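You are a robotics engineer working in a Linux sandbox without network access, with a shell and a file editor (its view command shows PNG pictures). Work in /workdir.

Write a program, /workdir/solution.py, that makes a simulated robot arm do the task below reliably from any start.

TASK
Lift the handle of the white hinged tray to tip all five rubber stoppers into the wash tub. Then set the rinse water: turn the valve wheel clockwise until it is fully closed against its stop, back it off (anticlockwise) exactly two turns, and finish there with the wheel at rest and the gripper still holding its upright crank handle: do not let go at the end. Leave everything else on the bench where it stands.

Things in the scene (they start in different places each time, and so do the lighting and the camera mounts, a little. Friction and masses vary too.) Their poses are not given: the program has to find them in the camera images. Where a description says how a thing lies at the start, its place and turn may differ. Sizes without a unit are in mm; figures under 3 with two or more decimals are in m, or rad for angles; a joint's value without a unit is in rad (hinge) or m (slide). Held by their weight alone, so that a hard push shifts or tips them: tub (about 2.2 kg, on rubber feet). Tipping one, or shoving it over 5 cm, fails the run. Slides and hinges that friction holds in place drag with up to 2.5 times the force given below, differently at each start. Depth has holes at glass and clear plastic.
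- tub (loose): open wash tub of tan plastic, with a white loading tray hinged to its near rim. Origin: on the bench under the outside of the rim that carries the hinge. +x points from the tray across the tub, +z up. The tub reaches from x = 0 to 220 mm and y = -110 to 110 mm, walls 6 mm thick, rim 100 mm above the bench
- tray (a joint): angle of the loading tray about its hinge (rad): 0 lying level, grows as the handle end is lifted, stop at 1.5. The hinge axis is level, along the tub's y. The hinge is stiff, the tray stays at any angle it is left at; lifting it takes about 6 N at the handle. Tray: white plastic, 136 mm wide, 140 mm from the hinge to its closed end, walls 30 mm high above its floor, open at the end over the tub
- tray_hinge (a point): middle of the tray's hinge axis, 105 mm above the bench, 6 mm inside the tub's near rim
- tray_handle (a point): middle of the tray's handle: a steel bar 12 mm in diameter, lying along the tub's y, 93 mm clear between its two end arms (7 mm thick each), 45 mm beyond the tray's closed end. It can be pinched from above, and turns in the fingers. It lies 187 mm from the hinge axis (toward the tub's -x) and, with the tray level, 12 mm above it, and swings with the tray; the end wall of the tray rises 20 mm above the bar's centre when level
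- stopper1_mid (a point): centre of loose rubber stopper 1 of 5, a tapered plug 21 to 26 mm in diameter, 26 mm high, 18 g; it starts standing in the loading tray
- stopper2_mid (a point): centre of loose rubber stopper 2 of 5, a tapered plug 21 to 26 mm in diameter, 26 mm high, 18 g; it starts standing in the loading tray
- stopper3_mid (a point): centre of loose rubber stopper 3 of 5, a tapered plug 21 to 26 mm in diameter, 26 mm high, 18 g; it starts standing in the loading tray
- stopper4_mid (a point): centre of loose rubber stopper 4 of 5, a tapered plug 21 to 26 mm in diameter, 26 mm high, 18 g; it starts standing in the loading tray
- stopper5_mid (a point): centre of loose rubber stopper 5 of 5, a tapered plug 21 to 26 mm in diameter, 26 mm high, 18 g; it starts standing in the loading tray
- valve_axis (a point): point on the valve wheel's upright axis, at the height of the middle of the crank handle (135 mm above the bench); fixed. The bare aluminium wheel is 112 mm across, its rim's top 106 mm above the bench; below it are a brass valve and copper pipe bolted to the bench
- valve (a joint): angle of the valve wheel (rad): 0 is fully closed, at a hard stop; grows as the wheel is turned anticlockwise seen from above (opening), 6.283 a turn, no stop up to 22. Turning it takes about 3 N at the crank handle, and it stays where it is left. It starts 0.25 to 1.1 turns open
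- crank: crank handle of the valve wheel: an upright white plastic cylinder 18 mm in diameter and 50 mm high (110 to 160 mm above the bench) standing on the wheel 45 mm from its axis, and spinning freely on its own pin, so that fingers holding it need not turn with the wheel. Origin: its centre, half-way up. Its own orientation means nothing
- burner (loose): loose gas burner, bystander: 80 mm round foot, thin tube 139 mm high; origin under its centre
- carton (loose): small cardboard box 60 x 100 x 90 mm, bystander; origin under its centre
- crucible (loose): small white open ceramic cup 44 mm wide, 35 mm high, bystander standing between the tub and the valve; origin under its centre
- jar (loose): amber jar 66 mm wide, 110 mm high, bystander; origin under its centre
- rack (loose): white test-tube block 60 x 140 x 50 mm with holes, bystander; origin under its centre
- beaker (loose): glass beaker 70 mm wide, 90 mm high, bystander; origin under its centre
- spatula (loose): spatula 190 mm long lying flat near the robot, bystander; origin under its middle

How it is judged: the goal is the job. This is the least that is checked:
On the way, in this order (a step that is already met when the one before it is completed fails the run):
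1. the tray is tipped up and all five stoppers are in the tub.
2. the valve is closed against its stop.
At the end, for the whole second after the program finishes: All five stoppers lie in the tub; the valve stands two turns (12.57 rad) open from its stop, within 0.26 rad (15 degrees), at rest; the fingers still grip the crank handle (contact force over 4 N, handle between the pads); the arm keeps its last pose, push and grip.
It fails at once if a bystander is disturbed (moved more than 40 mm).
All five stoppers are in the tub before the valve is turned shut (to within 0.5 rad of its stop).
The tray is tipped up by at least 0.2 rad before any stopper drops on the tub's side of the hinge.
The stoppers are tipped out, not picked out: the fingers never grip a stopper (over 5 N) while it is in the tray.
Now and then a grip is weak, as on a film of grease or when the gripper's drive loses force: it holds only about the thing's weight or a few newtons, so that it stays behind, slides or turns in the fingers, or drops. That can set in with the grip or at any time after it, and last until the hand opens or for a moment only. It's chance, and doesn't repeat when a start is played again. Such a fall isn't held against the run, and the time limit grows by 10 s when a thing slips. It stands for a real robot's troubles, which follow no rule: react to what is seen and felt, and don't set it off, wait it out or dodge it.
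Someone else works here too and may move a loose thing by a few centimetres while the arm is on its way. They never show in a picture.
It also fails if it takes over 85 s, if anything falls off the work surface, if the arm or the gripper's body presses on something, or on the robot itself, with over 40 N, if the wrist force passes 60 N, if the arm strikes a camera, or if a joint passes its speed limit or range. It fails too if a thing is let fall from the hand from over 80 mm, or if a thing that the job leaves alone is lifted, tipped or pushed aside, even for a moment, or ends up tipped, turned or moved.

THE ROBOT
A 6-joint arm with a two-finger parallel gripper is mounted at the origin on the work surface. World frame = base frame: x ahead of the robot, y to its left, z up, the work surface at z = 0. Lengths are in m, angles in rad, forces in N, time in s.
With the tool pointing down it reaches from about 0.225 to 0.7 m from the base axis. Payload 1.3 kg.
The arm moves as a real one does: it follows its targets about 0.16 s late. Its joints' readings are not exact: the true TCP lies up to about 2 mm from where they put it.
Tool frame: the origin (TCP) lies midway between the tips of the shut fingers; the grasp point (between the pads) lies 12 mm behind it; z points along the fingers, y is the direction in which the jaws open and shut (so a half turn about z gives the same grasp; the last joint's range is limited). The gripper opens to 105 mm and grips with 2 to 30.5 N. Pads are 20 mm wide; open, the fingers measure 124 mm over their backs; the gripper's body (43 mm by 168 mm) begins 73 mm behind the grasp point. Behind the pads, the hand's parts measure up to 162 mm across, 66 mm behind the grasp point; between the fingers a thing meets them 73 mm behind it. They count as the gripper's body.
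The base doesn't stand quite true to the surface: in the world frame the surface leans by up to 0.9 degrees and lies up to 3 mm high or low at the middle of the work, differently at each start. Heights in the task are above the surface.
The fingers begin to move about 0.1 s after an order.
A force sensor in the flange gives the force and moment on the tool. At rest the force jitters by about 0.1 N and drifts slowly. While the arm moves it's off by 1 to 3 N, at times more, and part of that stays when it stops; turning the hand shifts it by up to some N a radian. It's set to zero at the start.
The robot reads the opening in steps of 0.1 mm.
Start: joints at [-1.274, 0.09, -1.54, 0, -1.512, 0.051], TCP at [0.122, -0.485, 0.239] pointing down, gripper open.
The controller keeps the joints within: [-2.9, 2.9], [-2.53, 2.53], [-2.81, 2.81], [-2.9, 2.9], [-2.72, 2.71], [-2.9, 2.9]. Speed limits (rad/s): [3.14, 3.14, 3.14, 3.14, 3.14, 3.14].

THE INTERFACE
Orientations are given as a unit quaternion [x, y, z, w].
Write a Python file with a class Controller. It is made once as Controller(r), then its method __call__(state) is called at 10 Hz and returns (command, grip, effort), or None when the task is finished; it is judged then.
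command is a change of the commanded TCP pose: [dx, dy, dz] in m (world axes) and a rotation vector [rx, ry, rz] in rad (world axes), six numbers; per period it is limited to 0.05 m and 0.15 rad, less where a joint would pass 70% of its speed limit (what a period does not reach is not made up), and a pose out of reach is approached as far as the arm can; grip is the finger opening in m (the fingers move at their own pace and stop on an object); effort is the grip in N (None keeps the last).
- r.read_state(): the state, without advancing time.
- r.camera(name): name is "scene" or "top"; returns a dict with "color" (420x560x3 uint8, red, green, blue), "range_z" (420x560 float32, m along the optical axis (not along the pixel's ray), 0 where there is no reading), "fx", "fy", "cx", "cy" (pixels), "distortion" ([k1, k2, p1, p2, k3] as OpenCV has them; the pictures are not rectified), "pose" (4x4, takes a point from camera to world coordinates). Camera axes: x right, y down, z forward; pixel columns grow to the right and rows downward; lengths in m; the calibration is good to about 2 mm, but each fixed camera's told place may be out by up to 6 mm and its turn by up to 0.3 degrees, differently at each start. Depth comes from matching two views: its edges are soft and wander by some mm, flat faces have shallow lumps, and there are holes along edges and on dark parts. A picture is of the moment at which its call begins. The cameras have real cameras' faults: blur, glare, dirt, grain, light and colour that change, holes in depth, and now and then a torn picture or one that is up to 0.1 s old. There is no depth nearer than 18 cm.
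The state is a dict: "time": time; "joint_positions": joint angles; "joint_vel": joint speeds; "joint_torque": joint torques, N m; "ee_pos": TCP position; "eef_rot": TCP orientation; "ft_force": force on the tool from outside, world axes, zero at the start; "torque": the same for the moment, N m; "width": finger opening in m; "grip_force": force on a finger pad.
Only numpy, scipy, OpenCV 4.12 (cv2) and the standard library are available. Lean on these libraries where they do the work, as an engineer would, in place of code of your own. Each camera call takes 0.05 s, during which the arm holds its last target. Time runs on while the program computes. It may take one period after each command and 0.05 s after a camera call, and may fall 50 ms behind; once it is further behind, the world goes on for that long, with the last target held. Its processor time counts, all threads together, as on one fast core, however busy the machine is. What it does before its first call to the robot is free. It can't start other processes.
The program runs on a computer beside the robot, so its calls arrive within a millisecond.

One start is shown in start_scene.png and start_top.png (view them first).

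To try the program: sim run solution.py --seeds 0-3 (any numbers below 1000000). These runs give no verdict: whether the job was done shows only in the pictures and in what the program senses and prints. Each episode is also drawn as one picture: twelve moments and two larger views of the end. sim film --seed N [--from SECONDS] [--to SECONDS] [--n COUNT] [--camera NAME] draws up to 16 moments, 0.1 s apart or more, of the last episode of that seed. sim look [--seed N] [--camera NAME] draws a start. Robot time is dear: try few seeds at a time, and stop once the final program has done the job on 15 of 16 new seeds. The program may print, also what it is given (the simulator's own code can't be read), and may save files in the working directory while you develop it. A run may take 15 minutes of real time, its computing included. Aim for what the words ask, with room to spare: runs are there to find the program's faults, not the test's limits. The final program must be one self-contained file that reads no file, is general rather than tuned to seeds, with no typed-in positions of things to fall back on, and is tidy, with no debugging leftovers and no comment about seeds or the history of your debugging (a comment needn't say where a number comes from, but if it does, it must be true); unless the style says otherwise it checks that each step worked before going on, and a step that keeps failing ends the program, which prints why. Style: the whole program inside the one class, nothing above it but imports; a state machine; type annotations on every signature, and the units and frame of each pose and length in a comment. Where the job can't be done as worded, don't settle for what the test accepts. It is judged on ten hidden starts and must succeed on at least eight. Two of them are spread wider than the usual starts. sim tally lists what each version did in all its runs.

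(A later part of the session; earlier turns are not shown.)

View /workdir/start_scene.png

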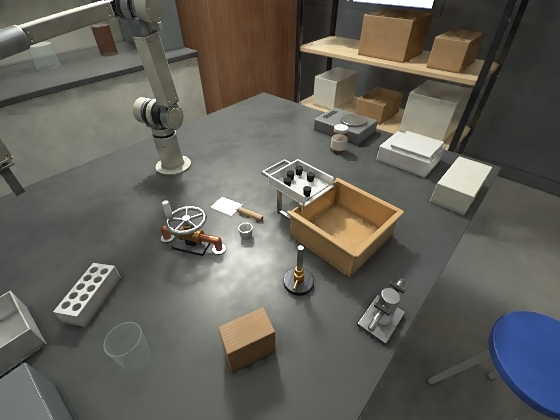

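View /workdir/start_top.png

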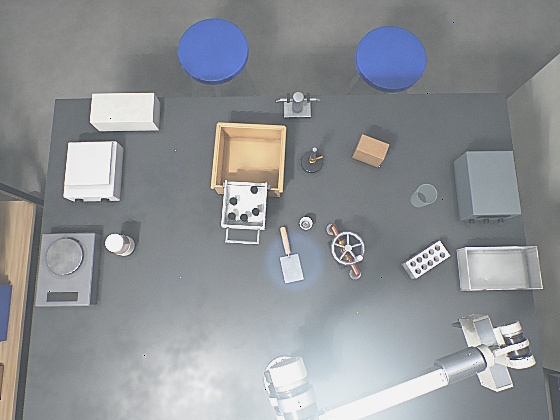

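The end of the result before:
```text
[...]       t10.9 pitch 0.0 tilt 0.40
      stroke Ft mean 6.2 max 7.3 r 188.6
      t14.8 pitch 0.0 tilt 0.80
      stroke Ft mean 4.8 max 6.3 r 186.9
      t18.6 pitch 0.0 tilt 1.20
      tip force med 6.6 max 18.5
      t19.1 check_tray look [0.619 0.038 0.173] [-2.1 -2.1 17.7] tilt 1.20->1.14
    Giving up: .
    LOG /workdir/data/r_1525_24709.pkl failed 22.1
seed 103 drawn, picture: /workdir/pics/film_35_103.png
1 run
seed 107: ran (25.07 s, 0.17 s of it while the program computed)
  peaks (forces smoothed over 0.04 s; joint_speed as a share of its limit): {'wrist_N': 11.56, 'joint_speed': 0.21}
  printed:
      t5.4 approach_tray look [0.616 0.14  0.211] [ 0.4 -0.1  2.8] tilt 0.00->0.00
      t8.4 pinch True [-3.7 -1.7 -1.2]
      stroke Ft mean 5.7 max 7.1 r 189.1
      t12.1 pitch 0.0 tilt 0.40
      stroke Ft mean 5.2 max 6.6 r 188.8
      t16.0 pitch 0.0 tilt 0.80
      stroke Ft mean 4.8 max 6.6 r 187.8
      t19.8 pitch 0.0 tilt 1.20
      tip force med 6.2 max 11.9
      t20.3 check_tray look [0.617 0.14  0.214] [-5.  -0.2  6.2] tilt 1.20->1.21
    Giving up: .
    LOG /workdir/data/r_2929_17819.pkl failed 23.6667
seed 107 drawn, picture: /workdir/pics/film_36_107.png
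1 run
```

```bash
cd /workdir; python3 - <<'E'
import pickle,numpy as np
np.set_printoptions(precision=1,suppress=True,linewidth=200,floatmode='fixed')
for n in(103,101):
  L,_=pickle.load(open(f'data/run{n}.pkl','rb'))
  for l in [l for l in L if l['phase']=='tip_tray'][::2]:
    yaw=l['vars']['tub'][2]; ux=np.array([np.cos(yaw),np.sin(yaw),0]); a=float(l['vars']['tilt']); F=-l['f']; fx,fz=F@ux,F[2]
    x=.006-.187*np.cos(a+.064); z=.105+.187*np.sin(a+.064)
    print(n,'%.1f tilt %.2f push x %5.1f y %5.1f z %5.1f  M %5.2f'%(l['time'],a,fx,F@[-ux[1],ux[0],0],fz,fx*z+fz*(.22-x)),(l['ee_pos']-l['target'])*1e3,l['joint_positions'])
E
sim film --seed 103 --from 7.5 --to 20 --n 16
```

```text
103 7.5 tilt 0.00 push x   6.3 y  -0.1 z  -6.2  M -1.74 [-1.9 -1.0  0.8] [ 0.1  0.0 -2.0 -0.0 -1.2  1.5]
103 7.8 tilt 0.00 push x  10.7 y   1.3 z -15.0  M -4.75 [-2.0 -1.0  0.5] [ 0.1 -0.0 -2.0 -0.0 -1.2  1.5]
103 8.0 tilt 0.00 push x   4.1 y   2.5 z  -9.1  M -3.15 [-1.2 -0.6 -0.1] [ 0.1 -0.1 -2.0  0.0 -1.1  1.5]
103 8.2 tilt 0.00 push x  -2.3 y   2.7 z  -2.3  M -1.21 [-0.9 -0.3 -0.7] [ 0.1 -0.1 -2.1  0.0 -1.0  1.4]
103 8.3 tilt 0.00 push x  -5.8 y   3.7 z   0.9  M -0.34 [-1.0  0.1 -1.2] [ 0.1 -0.2 -2.2  0.0 -0.9  1.4]
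103 8.6 tilt 0.00 push x  -9.0 y   0.6 z   3.0  M  0.17 [ 0.8  0.9 -0.5] [ 0.0 -0.3 -2.2  0.1 -0.8  1.4]
103 8.8 tilt 0.04 push x  -8.7 y  -1.8 z   4.7  M  0.82 [-1.2  0.5 -7.4] [ 0.0 -0.2 -2.2  0.1 -0.9  1.4]
103 8.9 tilt 0.08 push x  -5.0 y  -1.0 z   6.0  M  1.74 [ -3.6  -0.1 -12.3] [ 0.0 -0.2 -2.2  0.0 -0.9  1.4]
103 9.2 tilt 0.11 push x  -1.7 y  -1.2 z   7.8  M  2.87 [ -4.8  -0.5 -13.4] [ 0.1 -0.2 -2.1  0.0 -1.0  1.4]
103 9.3 tilt 0.15 push x   1.0 y  -1.1 z   6.3  M  2.65 [ -5.7  -0.8 -14.2] [ 0.1 -0.1 -2.1  0.0 -1.1  1.4]
103 9.6 tilt 0.19 push x   3.0 y  -0.4 z   6.3  M  2.94 [ -6.4  -0.9 -14.5] [ 0.1 -0.1 -2.0  0.0 -1.1  1.5]
103 9.8 tilt 0.23 push x   4.6 y  -0.7 z   4.1  M  2.35 [ -6.8  -1.0 -14.6] [ 0.1 -0.1 -2.0  0.0 -1.2  1.5]
103 9.9 tilt 0.27 push x   5.4 y  -1.6 z   3.4  M  2.24 [ -7.1  -1.2 -14.6] [ 0.1 -0.0 -1.9  0.0 -1.2  1.5]
103 10.2 tilt 0.30 push x   5.2 y  -1.0 z   2.4  M  1.84 [ -7.4  -1.3 -14.2] [ 0.1  0.0 -1.9 -0.0 -1.3  1.5]
103 10.3 tilt 0.34 push x   5.5 y  -0.7 z   4.1  M  2.57 [ -7.6  -1.4 -14.0] [ 0.1  0.0 -1.8 -0.0 -1.4  1.5]
103 10.6 tilt 0.38 push x   6.1 y  -0.9 z   3.8  M  2.58 [ -7.7  -1.4 -13.5] [ 0.1  0.1 -1.8 -0.0 -1.4  1.5]
103 10.8 tilt 0.40 push x   7.0 y  -1.3 z   4.1  M  2.88 [-6.8 -1.3 -9.6] [ 0.1  0.1 -1.7 -0.0 -1.5  1.5]
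103 10.9 tilt 0.40 push x   7.9 y  -0.8 z   2.1  M  2.30 [-6.2 -1.2 -5.3] [ 0.1  0.1 -1.7 -0.0 -1.5  1.5]
103 11.2 tilt 0.40 push x  13.3 y  -0.4 z  -2.4  M  1.58 [-6.2 -1.3 -5.2] [ 0.1  0.1 -1.7 -0.0 -1.5  1.5]
103 11.4 tilt 0.40 push x   6.0 y   2.0 z   1.3  M  1.63 [-5.4 -1.0 -5.8] [ 0.1  0.1 -1.7 -0.0 -1.4  1.5]
103 11.7 tilt 0.40 push x   1.4 y   2.3 z   3.4  M  1.56 [-4.9 -0.7 -5.8] [ 0.1 -0.0 -1.8 -0.0 -1.3  1.5]
103 11.8 tilt 0.40 push x   0.7 y   2.5 z   3.7  M  1.55 [-4.7 -0.4 -5.8] [ 0.1 -0.1 -1.9  0.0 -1.3  1.5]
103 12.1 tilt 0.40 push x  -1.1 y   2.6 z   4.7  M  1.56 [-4.5 -0.1 -6.0] [ 0.1 -0.1 -2.0  0.0 -1.2  1.5]
103 12.2 tilt 0.40 push x  -1.5 y   1.4 z   3.5  M  1.06 [-4.4  0.2 -6.1] [ 0.1 -0.2 -2.0  0.0 -1.1  1.4]
103 12.4 tilt 0.40 push x  -8.8 y   0.5 z   6.6  M  0.87 [-1.7  0.8 -4.7] [ 0.1 -0.3 -2.1  0.0 -1.0  1.4]
103 12.7 tilt 0.44 push x  -4.8 y  -2.6 z   7.7  M  1.97 [ -6.5  -0.1 -10.6] [ 0.1 -0.3 -2.1  0.0 -1.0  1.4]
103 12.8 tilt 0.48 push x   3.8 y  -3.3 z   5.8  M  2.93 [ -8.9  -0.9 -13.7] [ 0.1 -0.2 -2.0  0.0 -1.1  1.4]
103 13.1 tilt 0.51 push x   7.4 y  -4.0 z   3.6  M  2.87 [ -9.0  -1.3 -13.5] [ 0.1 -0.2 -2.0  0.0 -1.1  1.4]
103 13.2 tilt 0.55 push x   7.6 y  -2.1 z   3.0  M  2.70 [ -8.8  -1.5 -12.8] [ 0.1 -0.1 -1.9  0.0 -1.2  1.5]
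103 13.4 tilt 0.59 push x   7.1 y  -1.6 z   3.0  M  2.66 [ -8.5  -1.6 -12.1] [ 0.1 -0.1 -1.8  0.0 -1.3  1.5]
103 13.7 tilt 0.63 push x   4.7 y  -0.7 z   3.6  M  2.36 [ -8.4  -1.6 -11.3] [ 0.1 -0.0 -1.8  0.0 -1.3  1.5]
103 13.8 tilt 0.67 push x   4.7 y  -0.9 z   3.8  M  2.43 [ -8.3  -1.6 -10.6] [ 0.1  0.0 -1.7  0.0 -1.4  1.5]
103 14.1 tilt 0.70 push x   5.5 y  -1.9 z   3.9  M  2.63 [-8.2 -1.8 -9.9] [ 0.1  0.1 -1.7 -0.0 -1.5  1.5]
103 14.2 tilt 0.74 push x   5.3 y  -1.1 z   3.7  M  2.56 [-8.2 -1.9 -9.2] [ 0.1  0.1 -1.6 -0.0 -1.5  1.5]
103 14.4 tilt 0.78 push x   4.8 y  -0.9 z   3.0  M  2.19 [-8.1 -2.0 -8.6] [ 0.1  0.2 -1.5 -0.0 -1.6  1.5]
103 14.7 tilt 0.80 push x   3.5 y   0.1 z   3.1  M  1.92 [-5.9 -1.6 -5.5] [ 0.1  0.2 -1.5 -0.0 -1.6  1.5]
103 14.8 tilt 0.80 push x   5.1 y  -1.1 z   1.7  M  1.84 [-3.1 -1.1 -1.5] [ 0.1  0.2 -1.4 -0.0 -1.7  1.5]
103 15.2 tilt 0.80 push x  10.1 y  -1.6 z  -3.4  M  1.36 [-2.8 -1.3 -1.2] [ 0.1  0.2 -1.4 -0.0 -1.7  1.5]
103 15.3 tilt 0.80 push x   4.9 y   1.9 z   0.0  M  1.21 [-2.4 -1.0 -1.9] [ 0.1  0.2 -1.5 -0.0 -1.6  1.5]
103 15.6 tilt 0.80 push x   2.0 y   0.4 z   0.9  M  0.81 [-2.0 -0.8 -2.4] [ 0.1  0.1 -1.6 -0.0 -1.5  1.5]
103 15.8 tilt 0.80 push x  -1.0 y   2.5 z   2.6  M  0.63 [-1.8 -0.5 -2.6] [ 0.1  0.0 -1.6  0.0 -1.4  1.5]
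103 15.9 tilt 0.80 push x  -2.0 y   1.2 z   2.7  M  0.41 [-1.6 -0.3 -2.7] [ 0.1 -0.0 -1.7  0.0 -1.3  1.5]
103 16.1 tilt 0.80 push x  -2.7 y   0.9 z   2.7  M  0.24 [-1.4 -0.0 -2.6] [ 0.1 -0.1 -1.8  0.0 -1.2  1.5]
103 16.4 tilt 0.80 push x  -8.1 y   2.1 z   5.8  M -0.05 [ 1.2  0.6 -1.2] [ 0.1 -0.2 -1.9  0.0 -1.1  1.5]
103 16.6 tilt 0.84 push x  -4.3 y  -1.6 z   4.8  M  0.52 [-5.8 -0.4 -5.7] [ 0.1 -0.2 -1.8  0.0 -1.1  1.5]
103 16.8 tilt 0.88 push x   4.5 y  -3.6 z   2.2  M  1.88 [-9.6 -1.4 -8.6] [ 0.1 -0.1 -1.8  0.0 -1.2  1.5]
103 16.9 tilt 0.92 push x   6.0 y  -3.3 z   2.3  M  2.29 [-9.3 -1.6 -8.2] [ 0.1 -0.0 -1.7  0.0 -1.3  1.5]
103 17.1 tilt 0.96 push x   5.2 y  -2.5 z   3.1  M  2.33 [-9.4 -1.9 -7.7] [ 0.1  0.0 -1.6  0.0 -1.3  1.5]
103 17.4 tilt 1.00 push x   3.6 y  -1.7 z   3.0  M  1.88 [-9.4 -1.9 -7.1] [ 0.1  0.1 -1.6  0.0 -1.4  1.5]
103 17.6 tilt 1.04 push x   4.4 y  -2.0 z   2.9  M  2.07 [-9.3 -2.1 -6.4] [ 0.1  0.1 -1.5  0.0 -1.5  1.5]
103 17.8 tilt 1.08 push x   2.9 y  -1.2 z   2.9  M  1.64 [-9.2 -2.2 -5.8] [ 0.1  0.2 -1.4  0.0 -1.5  1.5]
103 17.9 tilt 1.12 push x   2.6 y  -1.6 z   2.9  M  1.54 [-9.1 -2.3 -5.2] [ 0.1  0.2 -1.3 -0.0 -1.6  1.5]
103 18.1 tilt 1.16 push x   3.7 y  -0.5 z   3.1  M  1.90 [-9.0 -2.3 -4.6] [ 0.1  0.3 -1.3 -0.0 -1.7  1.5]
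103 18.4 tilt 1.20 push x   2.3 y  -1.3 z   3.3  M  1.54 [-8.8 -2.3 -3.9] [ 0.1  0.4 -1.2 -0.0 -1.7  1.5]
103 18.6 tilt 1.20 push x   2.3 y  -0.3 z   0.5  M  0.78 [-2.6 -1.2 -1.2] [ 0.1  0.4 -1.1 -0.0 -1.8  1.5]
101 8.7 tilt 0.00 push x  -3.7 y  -1.0 z   7.9  M  2.73 [-1.6 -0.9 -1.1] [ 0.4  0.1 -1.8 -0.0 -1.2 -1.2]
101 8.9 tilt 0.00 push x  -3.2 y  -2.5 z   8.6  M  3.08 [-2.8 -1.3 -0.8] [ 0.4  0.1 -1.9 -0.0 -1.2 -1.2]
101 9.1 tilt 0.00 push x  -4.9 y  -2.4 z   8.9  M  3.00 [-3.2 -1.7 -0.8] [ 0.4  0.0 -1.9 -0.1 -1.1 -1.2]
101 9.3 tilt 0.00 push x  -5.5 y  -1.2 z  10.2  M  3.45 [-3.4 -1.9 -1.0] [ 0.5 -0.0 -2.0 -0.1 -1.0 -1.1]
101 9.5 tilt 0.00 push x  -4.6 y  -1.1 z   9.1  M  3.09 [-3.5 -2.1 -1.3] [ 0.5 -0.1 -2.1 -0.2 -0.9 -1.1]
101 9.7 tilt 0.00 push x  -7.5 y  -0.7 z   8.8  M  2.64 [-1.1 -2.1 -0.2] [ 0.5 -0.1 -2.1 -0.2 -0.8 -1.0]
101 9.9 tilt 0.04 push x  -5.0 y   1.1 z   7.7  M  2.45 [-3.2 -2.0 -6.4] [ 0.5 -0.1 -2.1 -0.2 -0.9 -1.0]
101 10.1 tilt 0.08 push x  -0.7 y   1.0 z   7.5  M  2.89 [-4.0 -2.0 -8.9] [ 0.5 -0.1 -2.1 -0.1 -0.9 -1.1]
101 10.3 tilt 0.11 push x   1.3 y   1.5 z   7.1  M  3.00 [-4.6 -1.9 -9.2] [ 0.5 -0.1 -2.0 -0.1 -1.0 -1.1]
101 10.5 tilt 0.15 push x   2.8 y   1.4 z   6.1  M  2.82 [-4.8 -1.7 -9.2] [ 0.5 -0.0 -2.0 -0.1 -1.1 -1.1]
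101 10.7 tilt 0.19 push x   2.7 y   2.2 z   5.5  M  2.59 [-5.1 -1.6 -8.8] [ 0.4  0.0 -1.9 -0.1 -1.1 -1.2]
101 10.9 tilt 0.23 push x   3.2 y   1.0 z   5.6  M  2.70 [-5.2 -1.4 -8.4] [ 0.4  0.0 -1.8 -0.0 -1.2 -1.2]
101 11.1 tilt 0.27 push x   3.3 y   2.0 z   5.1  M  2.52 [-5.2 -1.3 -7.9] [ 0.4  0.1 -1.8 -0.0 -1.2 -1.2]
101 11.3 tilt 0.30 push x   4.4 y   1.2 z   3.7  M  2.18 [-5.2 -1.1 -7.4] [ 0.4  0.1 -1.7 -0.0 -1.3 -1.2]
101 11.5 tilt 0.34 push x   3.5 y   1.5 z   3.9  M  2.15 [-5.1 -1.0 -6.9] [ 0.4  0.1 -1.7  0.0 -1.4 -1.2]
101 11.7 tilt 0.38 push x   3.6 y   1.1 z   4.0  M  2.22 [-5.0 -0.8 -6.3] [ 0.4  0.2 -1.6  0.0 -1.4 -1.3]
101 11.9 tilt 0.40 push x   2.8 y   0.1 z   4.1  M  2.08 [-3.9 -0.7 -2.5] [ 0.4  0.2 -1.6  0.0 -1.5 -1.3]
101 12.1 tilt 0.40 push x   7.5 y   0.6 z   2.3  M  2.27 [-3.3 -0.5  1.6] [ 0.4  0.2 -1.5  0.0 -1.5 -1.3]
101 12.4 tilt 0.40 push x  14.0 y  -0.8 z  -2.8  M  1.57 [-3.5 -0.5  1.3] [ 0.4  0.2 -1.5  0.0 -1.5 -1.3]
101 12.6 tilt 0.40 push x   6.9 y  -0.3 z  -0.3  M  1.19 [-2.6 -0.6  0.7] [ 0.4  0.2 -1.6  0.0 -1.4 -1.2]
101 12.8 tilt 0.40 push x   1.9 y  -2.4 z   1.9  M  1.08 [-2.1 -0.8  0.3] [ 0.4  0.1 -1.7 -0.0 -1.3 -1.2]
101 13.0 tilt 0.40 push x  -1.5 y  -3.1 z   5.1  M  1.68 [-1.9 -1.0  0.1] [ 0.4  0.0 -1.8 -0.0 -1.3 -1.2]
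101 13.2 tilt 0.40 push x  -2.3 y  -1.2 z   4.7  M  1.37 [-1.8 -1.2  0.1] [ 0.4 -0.0 -1.8 -0.1 -1.2 -1.2]
101 13.4 tilt 0.40 push x  -2.2 y  -1.1 z   3.2  M  0.81 [-1.7 -1.4  0.1] [ 0.5 -0.1 -1.9 -0.1 -1.1 -1.1]
101 13.6 tilt 0.40 push x  -8.9 y  -1.8 z   6.2  M  0.69 [ 0.9 -1.4  1.5] [ 0.5 -0.1 -2.0 -0.2 -1.0 -1.1]
101 13.8 tilt 0.44 push x  -5.0 y   0.2 z   7.2  M  1.76 [-4.0 -1.7 -4.4] [ 0.5 -0.1 -2.0 -0.2 -1.0 -1.1]
101 14.0 tilt 0.48 push x   2.2 y   1.1 z   7.6  M  3.28 [-6.9 -1.9 -8.4] [ 0.5 -0.1 -1.9 -0.1 -1.1 -1.1]
101 14.2 tilt 0.51 push x   5.1 y   1.3 z   4.2  M  2.61 [-6.9 -1.7 -8.0] [ 0.5 -0.0 -1.8 -0.1 -1.1 -1.2]
101 14.4 tilt 0.55 push x   3.6 y   1.5 z   4.6  M  2.43 [-6.8 -1.5 -7.4] [ 0.4 -0.0 -1.8 -0.1 -1.2 -1.2]
101 14.6 tilt 0.59 push x   2.9 y   1.5 z   3.9  M  2.04 [-6.8 -1.3 -6.8] [ 0.4  0.0 -1.7 -0.1 -1.3 -1.2]
101 14.8 tilt 0.63 push x   3.2 y   0.6 z   3.8  M  2.08 [-6.7 -1.2 -6.2] [ 0.4  0.1 -1.7 -0.0 -1.3 -1.2]
101 15.0 tilt 0.67 push x   2.0 y   0.6 z   5.8  M  2.49 [-6.8 -1.1 -5.5] [ 0.4  0.1 -1.6 -0.0 -1.4 -1.2]
101 15.2 tilt 0.70 push x   2.8 y  -0.0 z   5.7  M  2.64 [-6.9 -1.0 -5.0] [ 0.4  0.2 -1.5 -0.0 -1.5 -1.2]
101 15.4 tilt 0.74 push x   2.2 y  -0.0 z   5.4  M  2.40 [-6.9 -1.0 -4.4] [ 0.4  0.2 -1.4  0.0 -1.5 -1.3]
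101 15.6 tilt 0.78 push x   2.6 y   0.0 z   4.8  M  2.28 [-6.9 -0.9 -3.9] [ 0.4  0.3 -1.4  0.0 -1.6 -1.3]
101 15.8 tilt 0.80 push x   2.2 y   0.2 z   3.9  M  1.84 [-4.6 -0.6 -1.1] [ 0.4  0.3 -1.3  0.0 -1.6 -1.3]
101 16.0 tilt 0.80 push x   4.8 y   0.4 z   1.5  M  1.68 [-1.9 -0.3  2.6] [ 0.4  0.4 -1.3  0.0 -1.7 -1.3]
101 16.3 tilt 0.80 push x  11.5 y  -1.7 z  -5.5  M  0.99 [-1.3 -0.3  2.7] [ 0.4  0.4 -1.3  0.0 -1.7 -1.3]
101 16.5 tilt 0.80 push x   5.3 y  -2.1 z  -3.4  M  0.17 [-0.7 -0.4  1.8] [ 0.4  0.3 -1.3  0.0 -1.6 -1.3]
101 16.7 tilt 0.80 push x   1.5 y  -1.6 z   0.1  M  0.40 [-0.3 -0.5  1.3] [ 0.4  0.2 -1.4 -0.0 -1.5 -1.3]
101 16.9 tilt 0.80 push x  -0.4 y  -1.9 z   0.8  M  0.16 [ 0.0 -0.8  1.0] [ 0.4  0.1 -1.5 -0.0 -1.4 -1.2]
101 17.1 tilt 0.80 push x  -2.4 y  -1.4 z   1.0  M -0.26 [ 0.3 -1.0  0.9] [ 0.4  0.1 -1.6 -0.1 -1.3 -1.2]
101 17.3 tilt 0.80 push x  -5.6 y  -1.9 z   3.1  M -0.36 [ 0.5 -1.2  0.7] [ 0.4  0.0 -1.7 -0.1 -1.2 -1.2]
101 17.5 tilt 0.80 push x  -7.2 y  -2.0 z   4.7  M -0.19 [ 2.7 -1.3  2.0] [ 0.4 -0.0 -1.7 -0.1 -1.1 -1.2]
101 17.7 tilt 0.84 push x  -4.9 y   0.4 z   4.9  M  0.40 [-4.6 -1.9 -2.7] [ 0.4 -0.0 -1.7 -0.1 -1.1 -1.2]
101 17.9 tilt 0.88 push x   5.4 y   1.3 z   3.1  M  2.37 [-8.3 -2.0 -5.5] [ 0.4  0.0 -1.7 -0.1 -1.2 -1.2]
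101 18.1 tilt 0.92 push x   4.3 y   0.9 z   3.8  M  2.31 [-8.3 -1.8 -5.2] [ 0.4  0.1 -1.6 -0.1 -1.3 -1.2]
101 18.3 tilt 0.96 push x   3.6 y   0.5 z   2.5  M  1.72 [-8.3 -1.7 -4.9] [ 0.4  0.1 -1.5 -0.1 -1.3 -1.2]
101 18.5 tilt 1.00 push x   3.4 y   1.6 z   3.7  M  2.03 [-8.4 -1.5 -4.5] [ 0.4  0.2 -1.4 -0.0 -1.4 -1.2]
101 18.7 tilt 1.04 push x   3.0 y   1.6 z   3.7  M  1.94 [-8.4 -1.3 -4.0] [ 0.4  0.2 -1.4 -0.0 -1.5 -1.3]
101 18.9 tilt 1.08 push x   2.2 y   0.9 z   4.8  M  2.01 [-8.4 -1.1 -3.5] [ 0.4  0.3 -1.3 -0.0 -1.5 -1.3]
101 19.1 tilt 1.12 push x   2.9 y   1.2 z   4.9  M  2.21 [-8.4 -1.0 -2.9] [ 0.4  0.4 -1.2  0.0 -1.6 -1.3]
101 19.3 tilt 1.16 push x   2.0 y  -0.0 z   5.3  M  2.02 [-8.3 -0.9 -2.3] [ 0.3  0.4 -1.1  0.0 -1.7 -1.3]
101 19.5 tilt 1.20 push x   3.0 y  -0.3 z   3.6  M  1.84 [-8.2 -0.8 -1.8] [ 0.3  0.5 -1.0  0.0 -1.8 -1.3]
101 19.7 tilt 1.20 push x   3.5 y   0.1 z   2.3  M  1.61 [-1.8 -0.2  0.7] [ 0.3  0.6 -0.9  0.0 -1.8 -1.3]
picture: /workdir/pics/part_5_103.png
```

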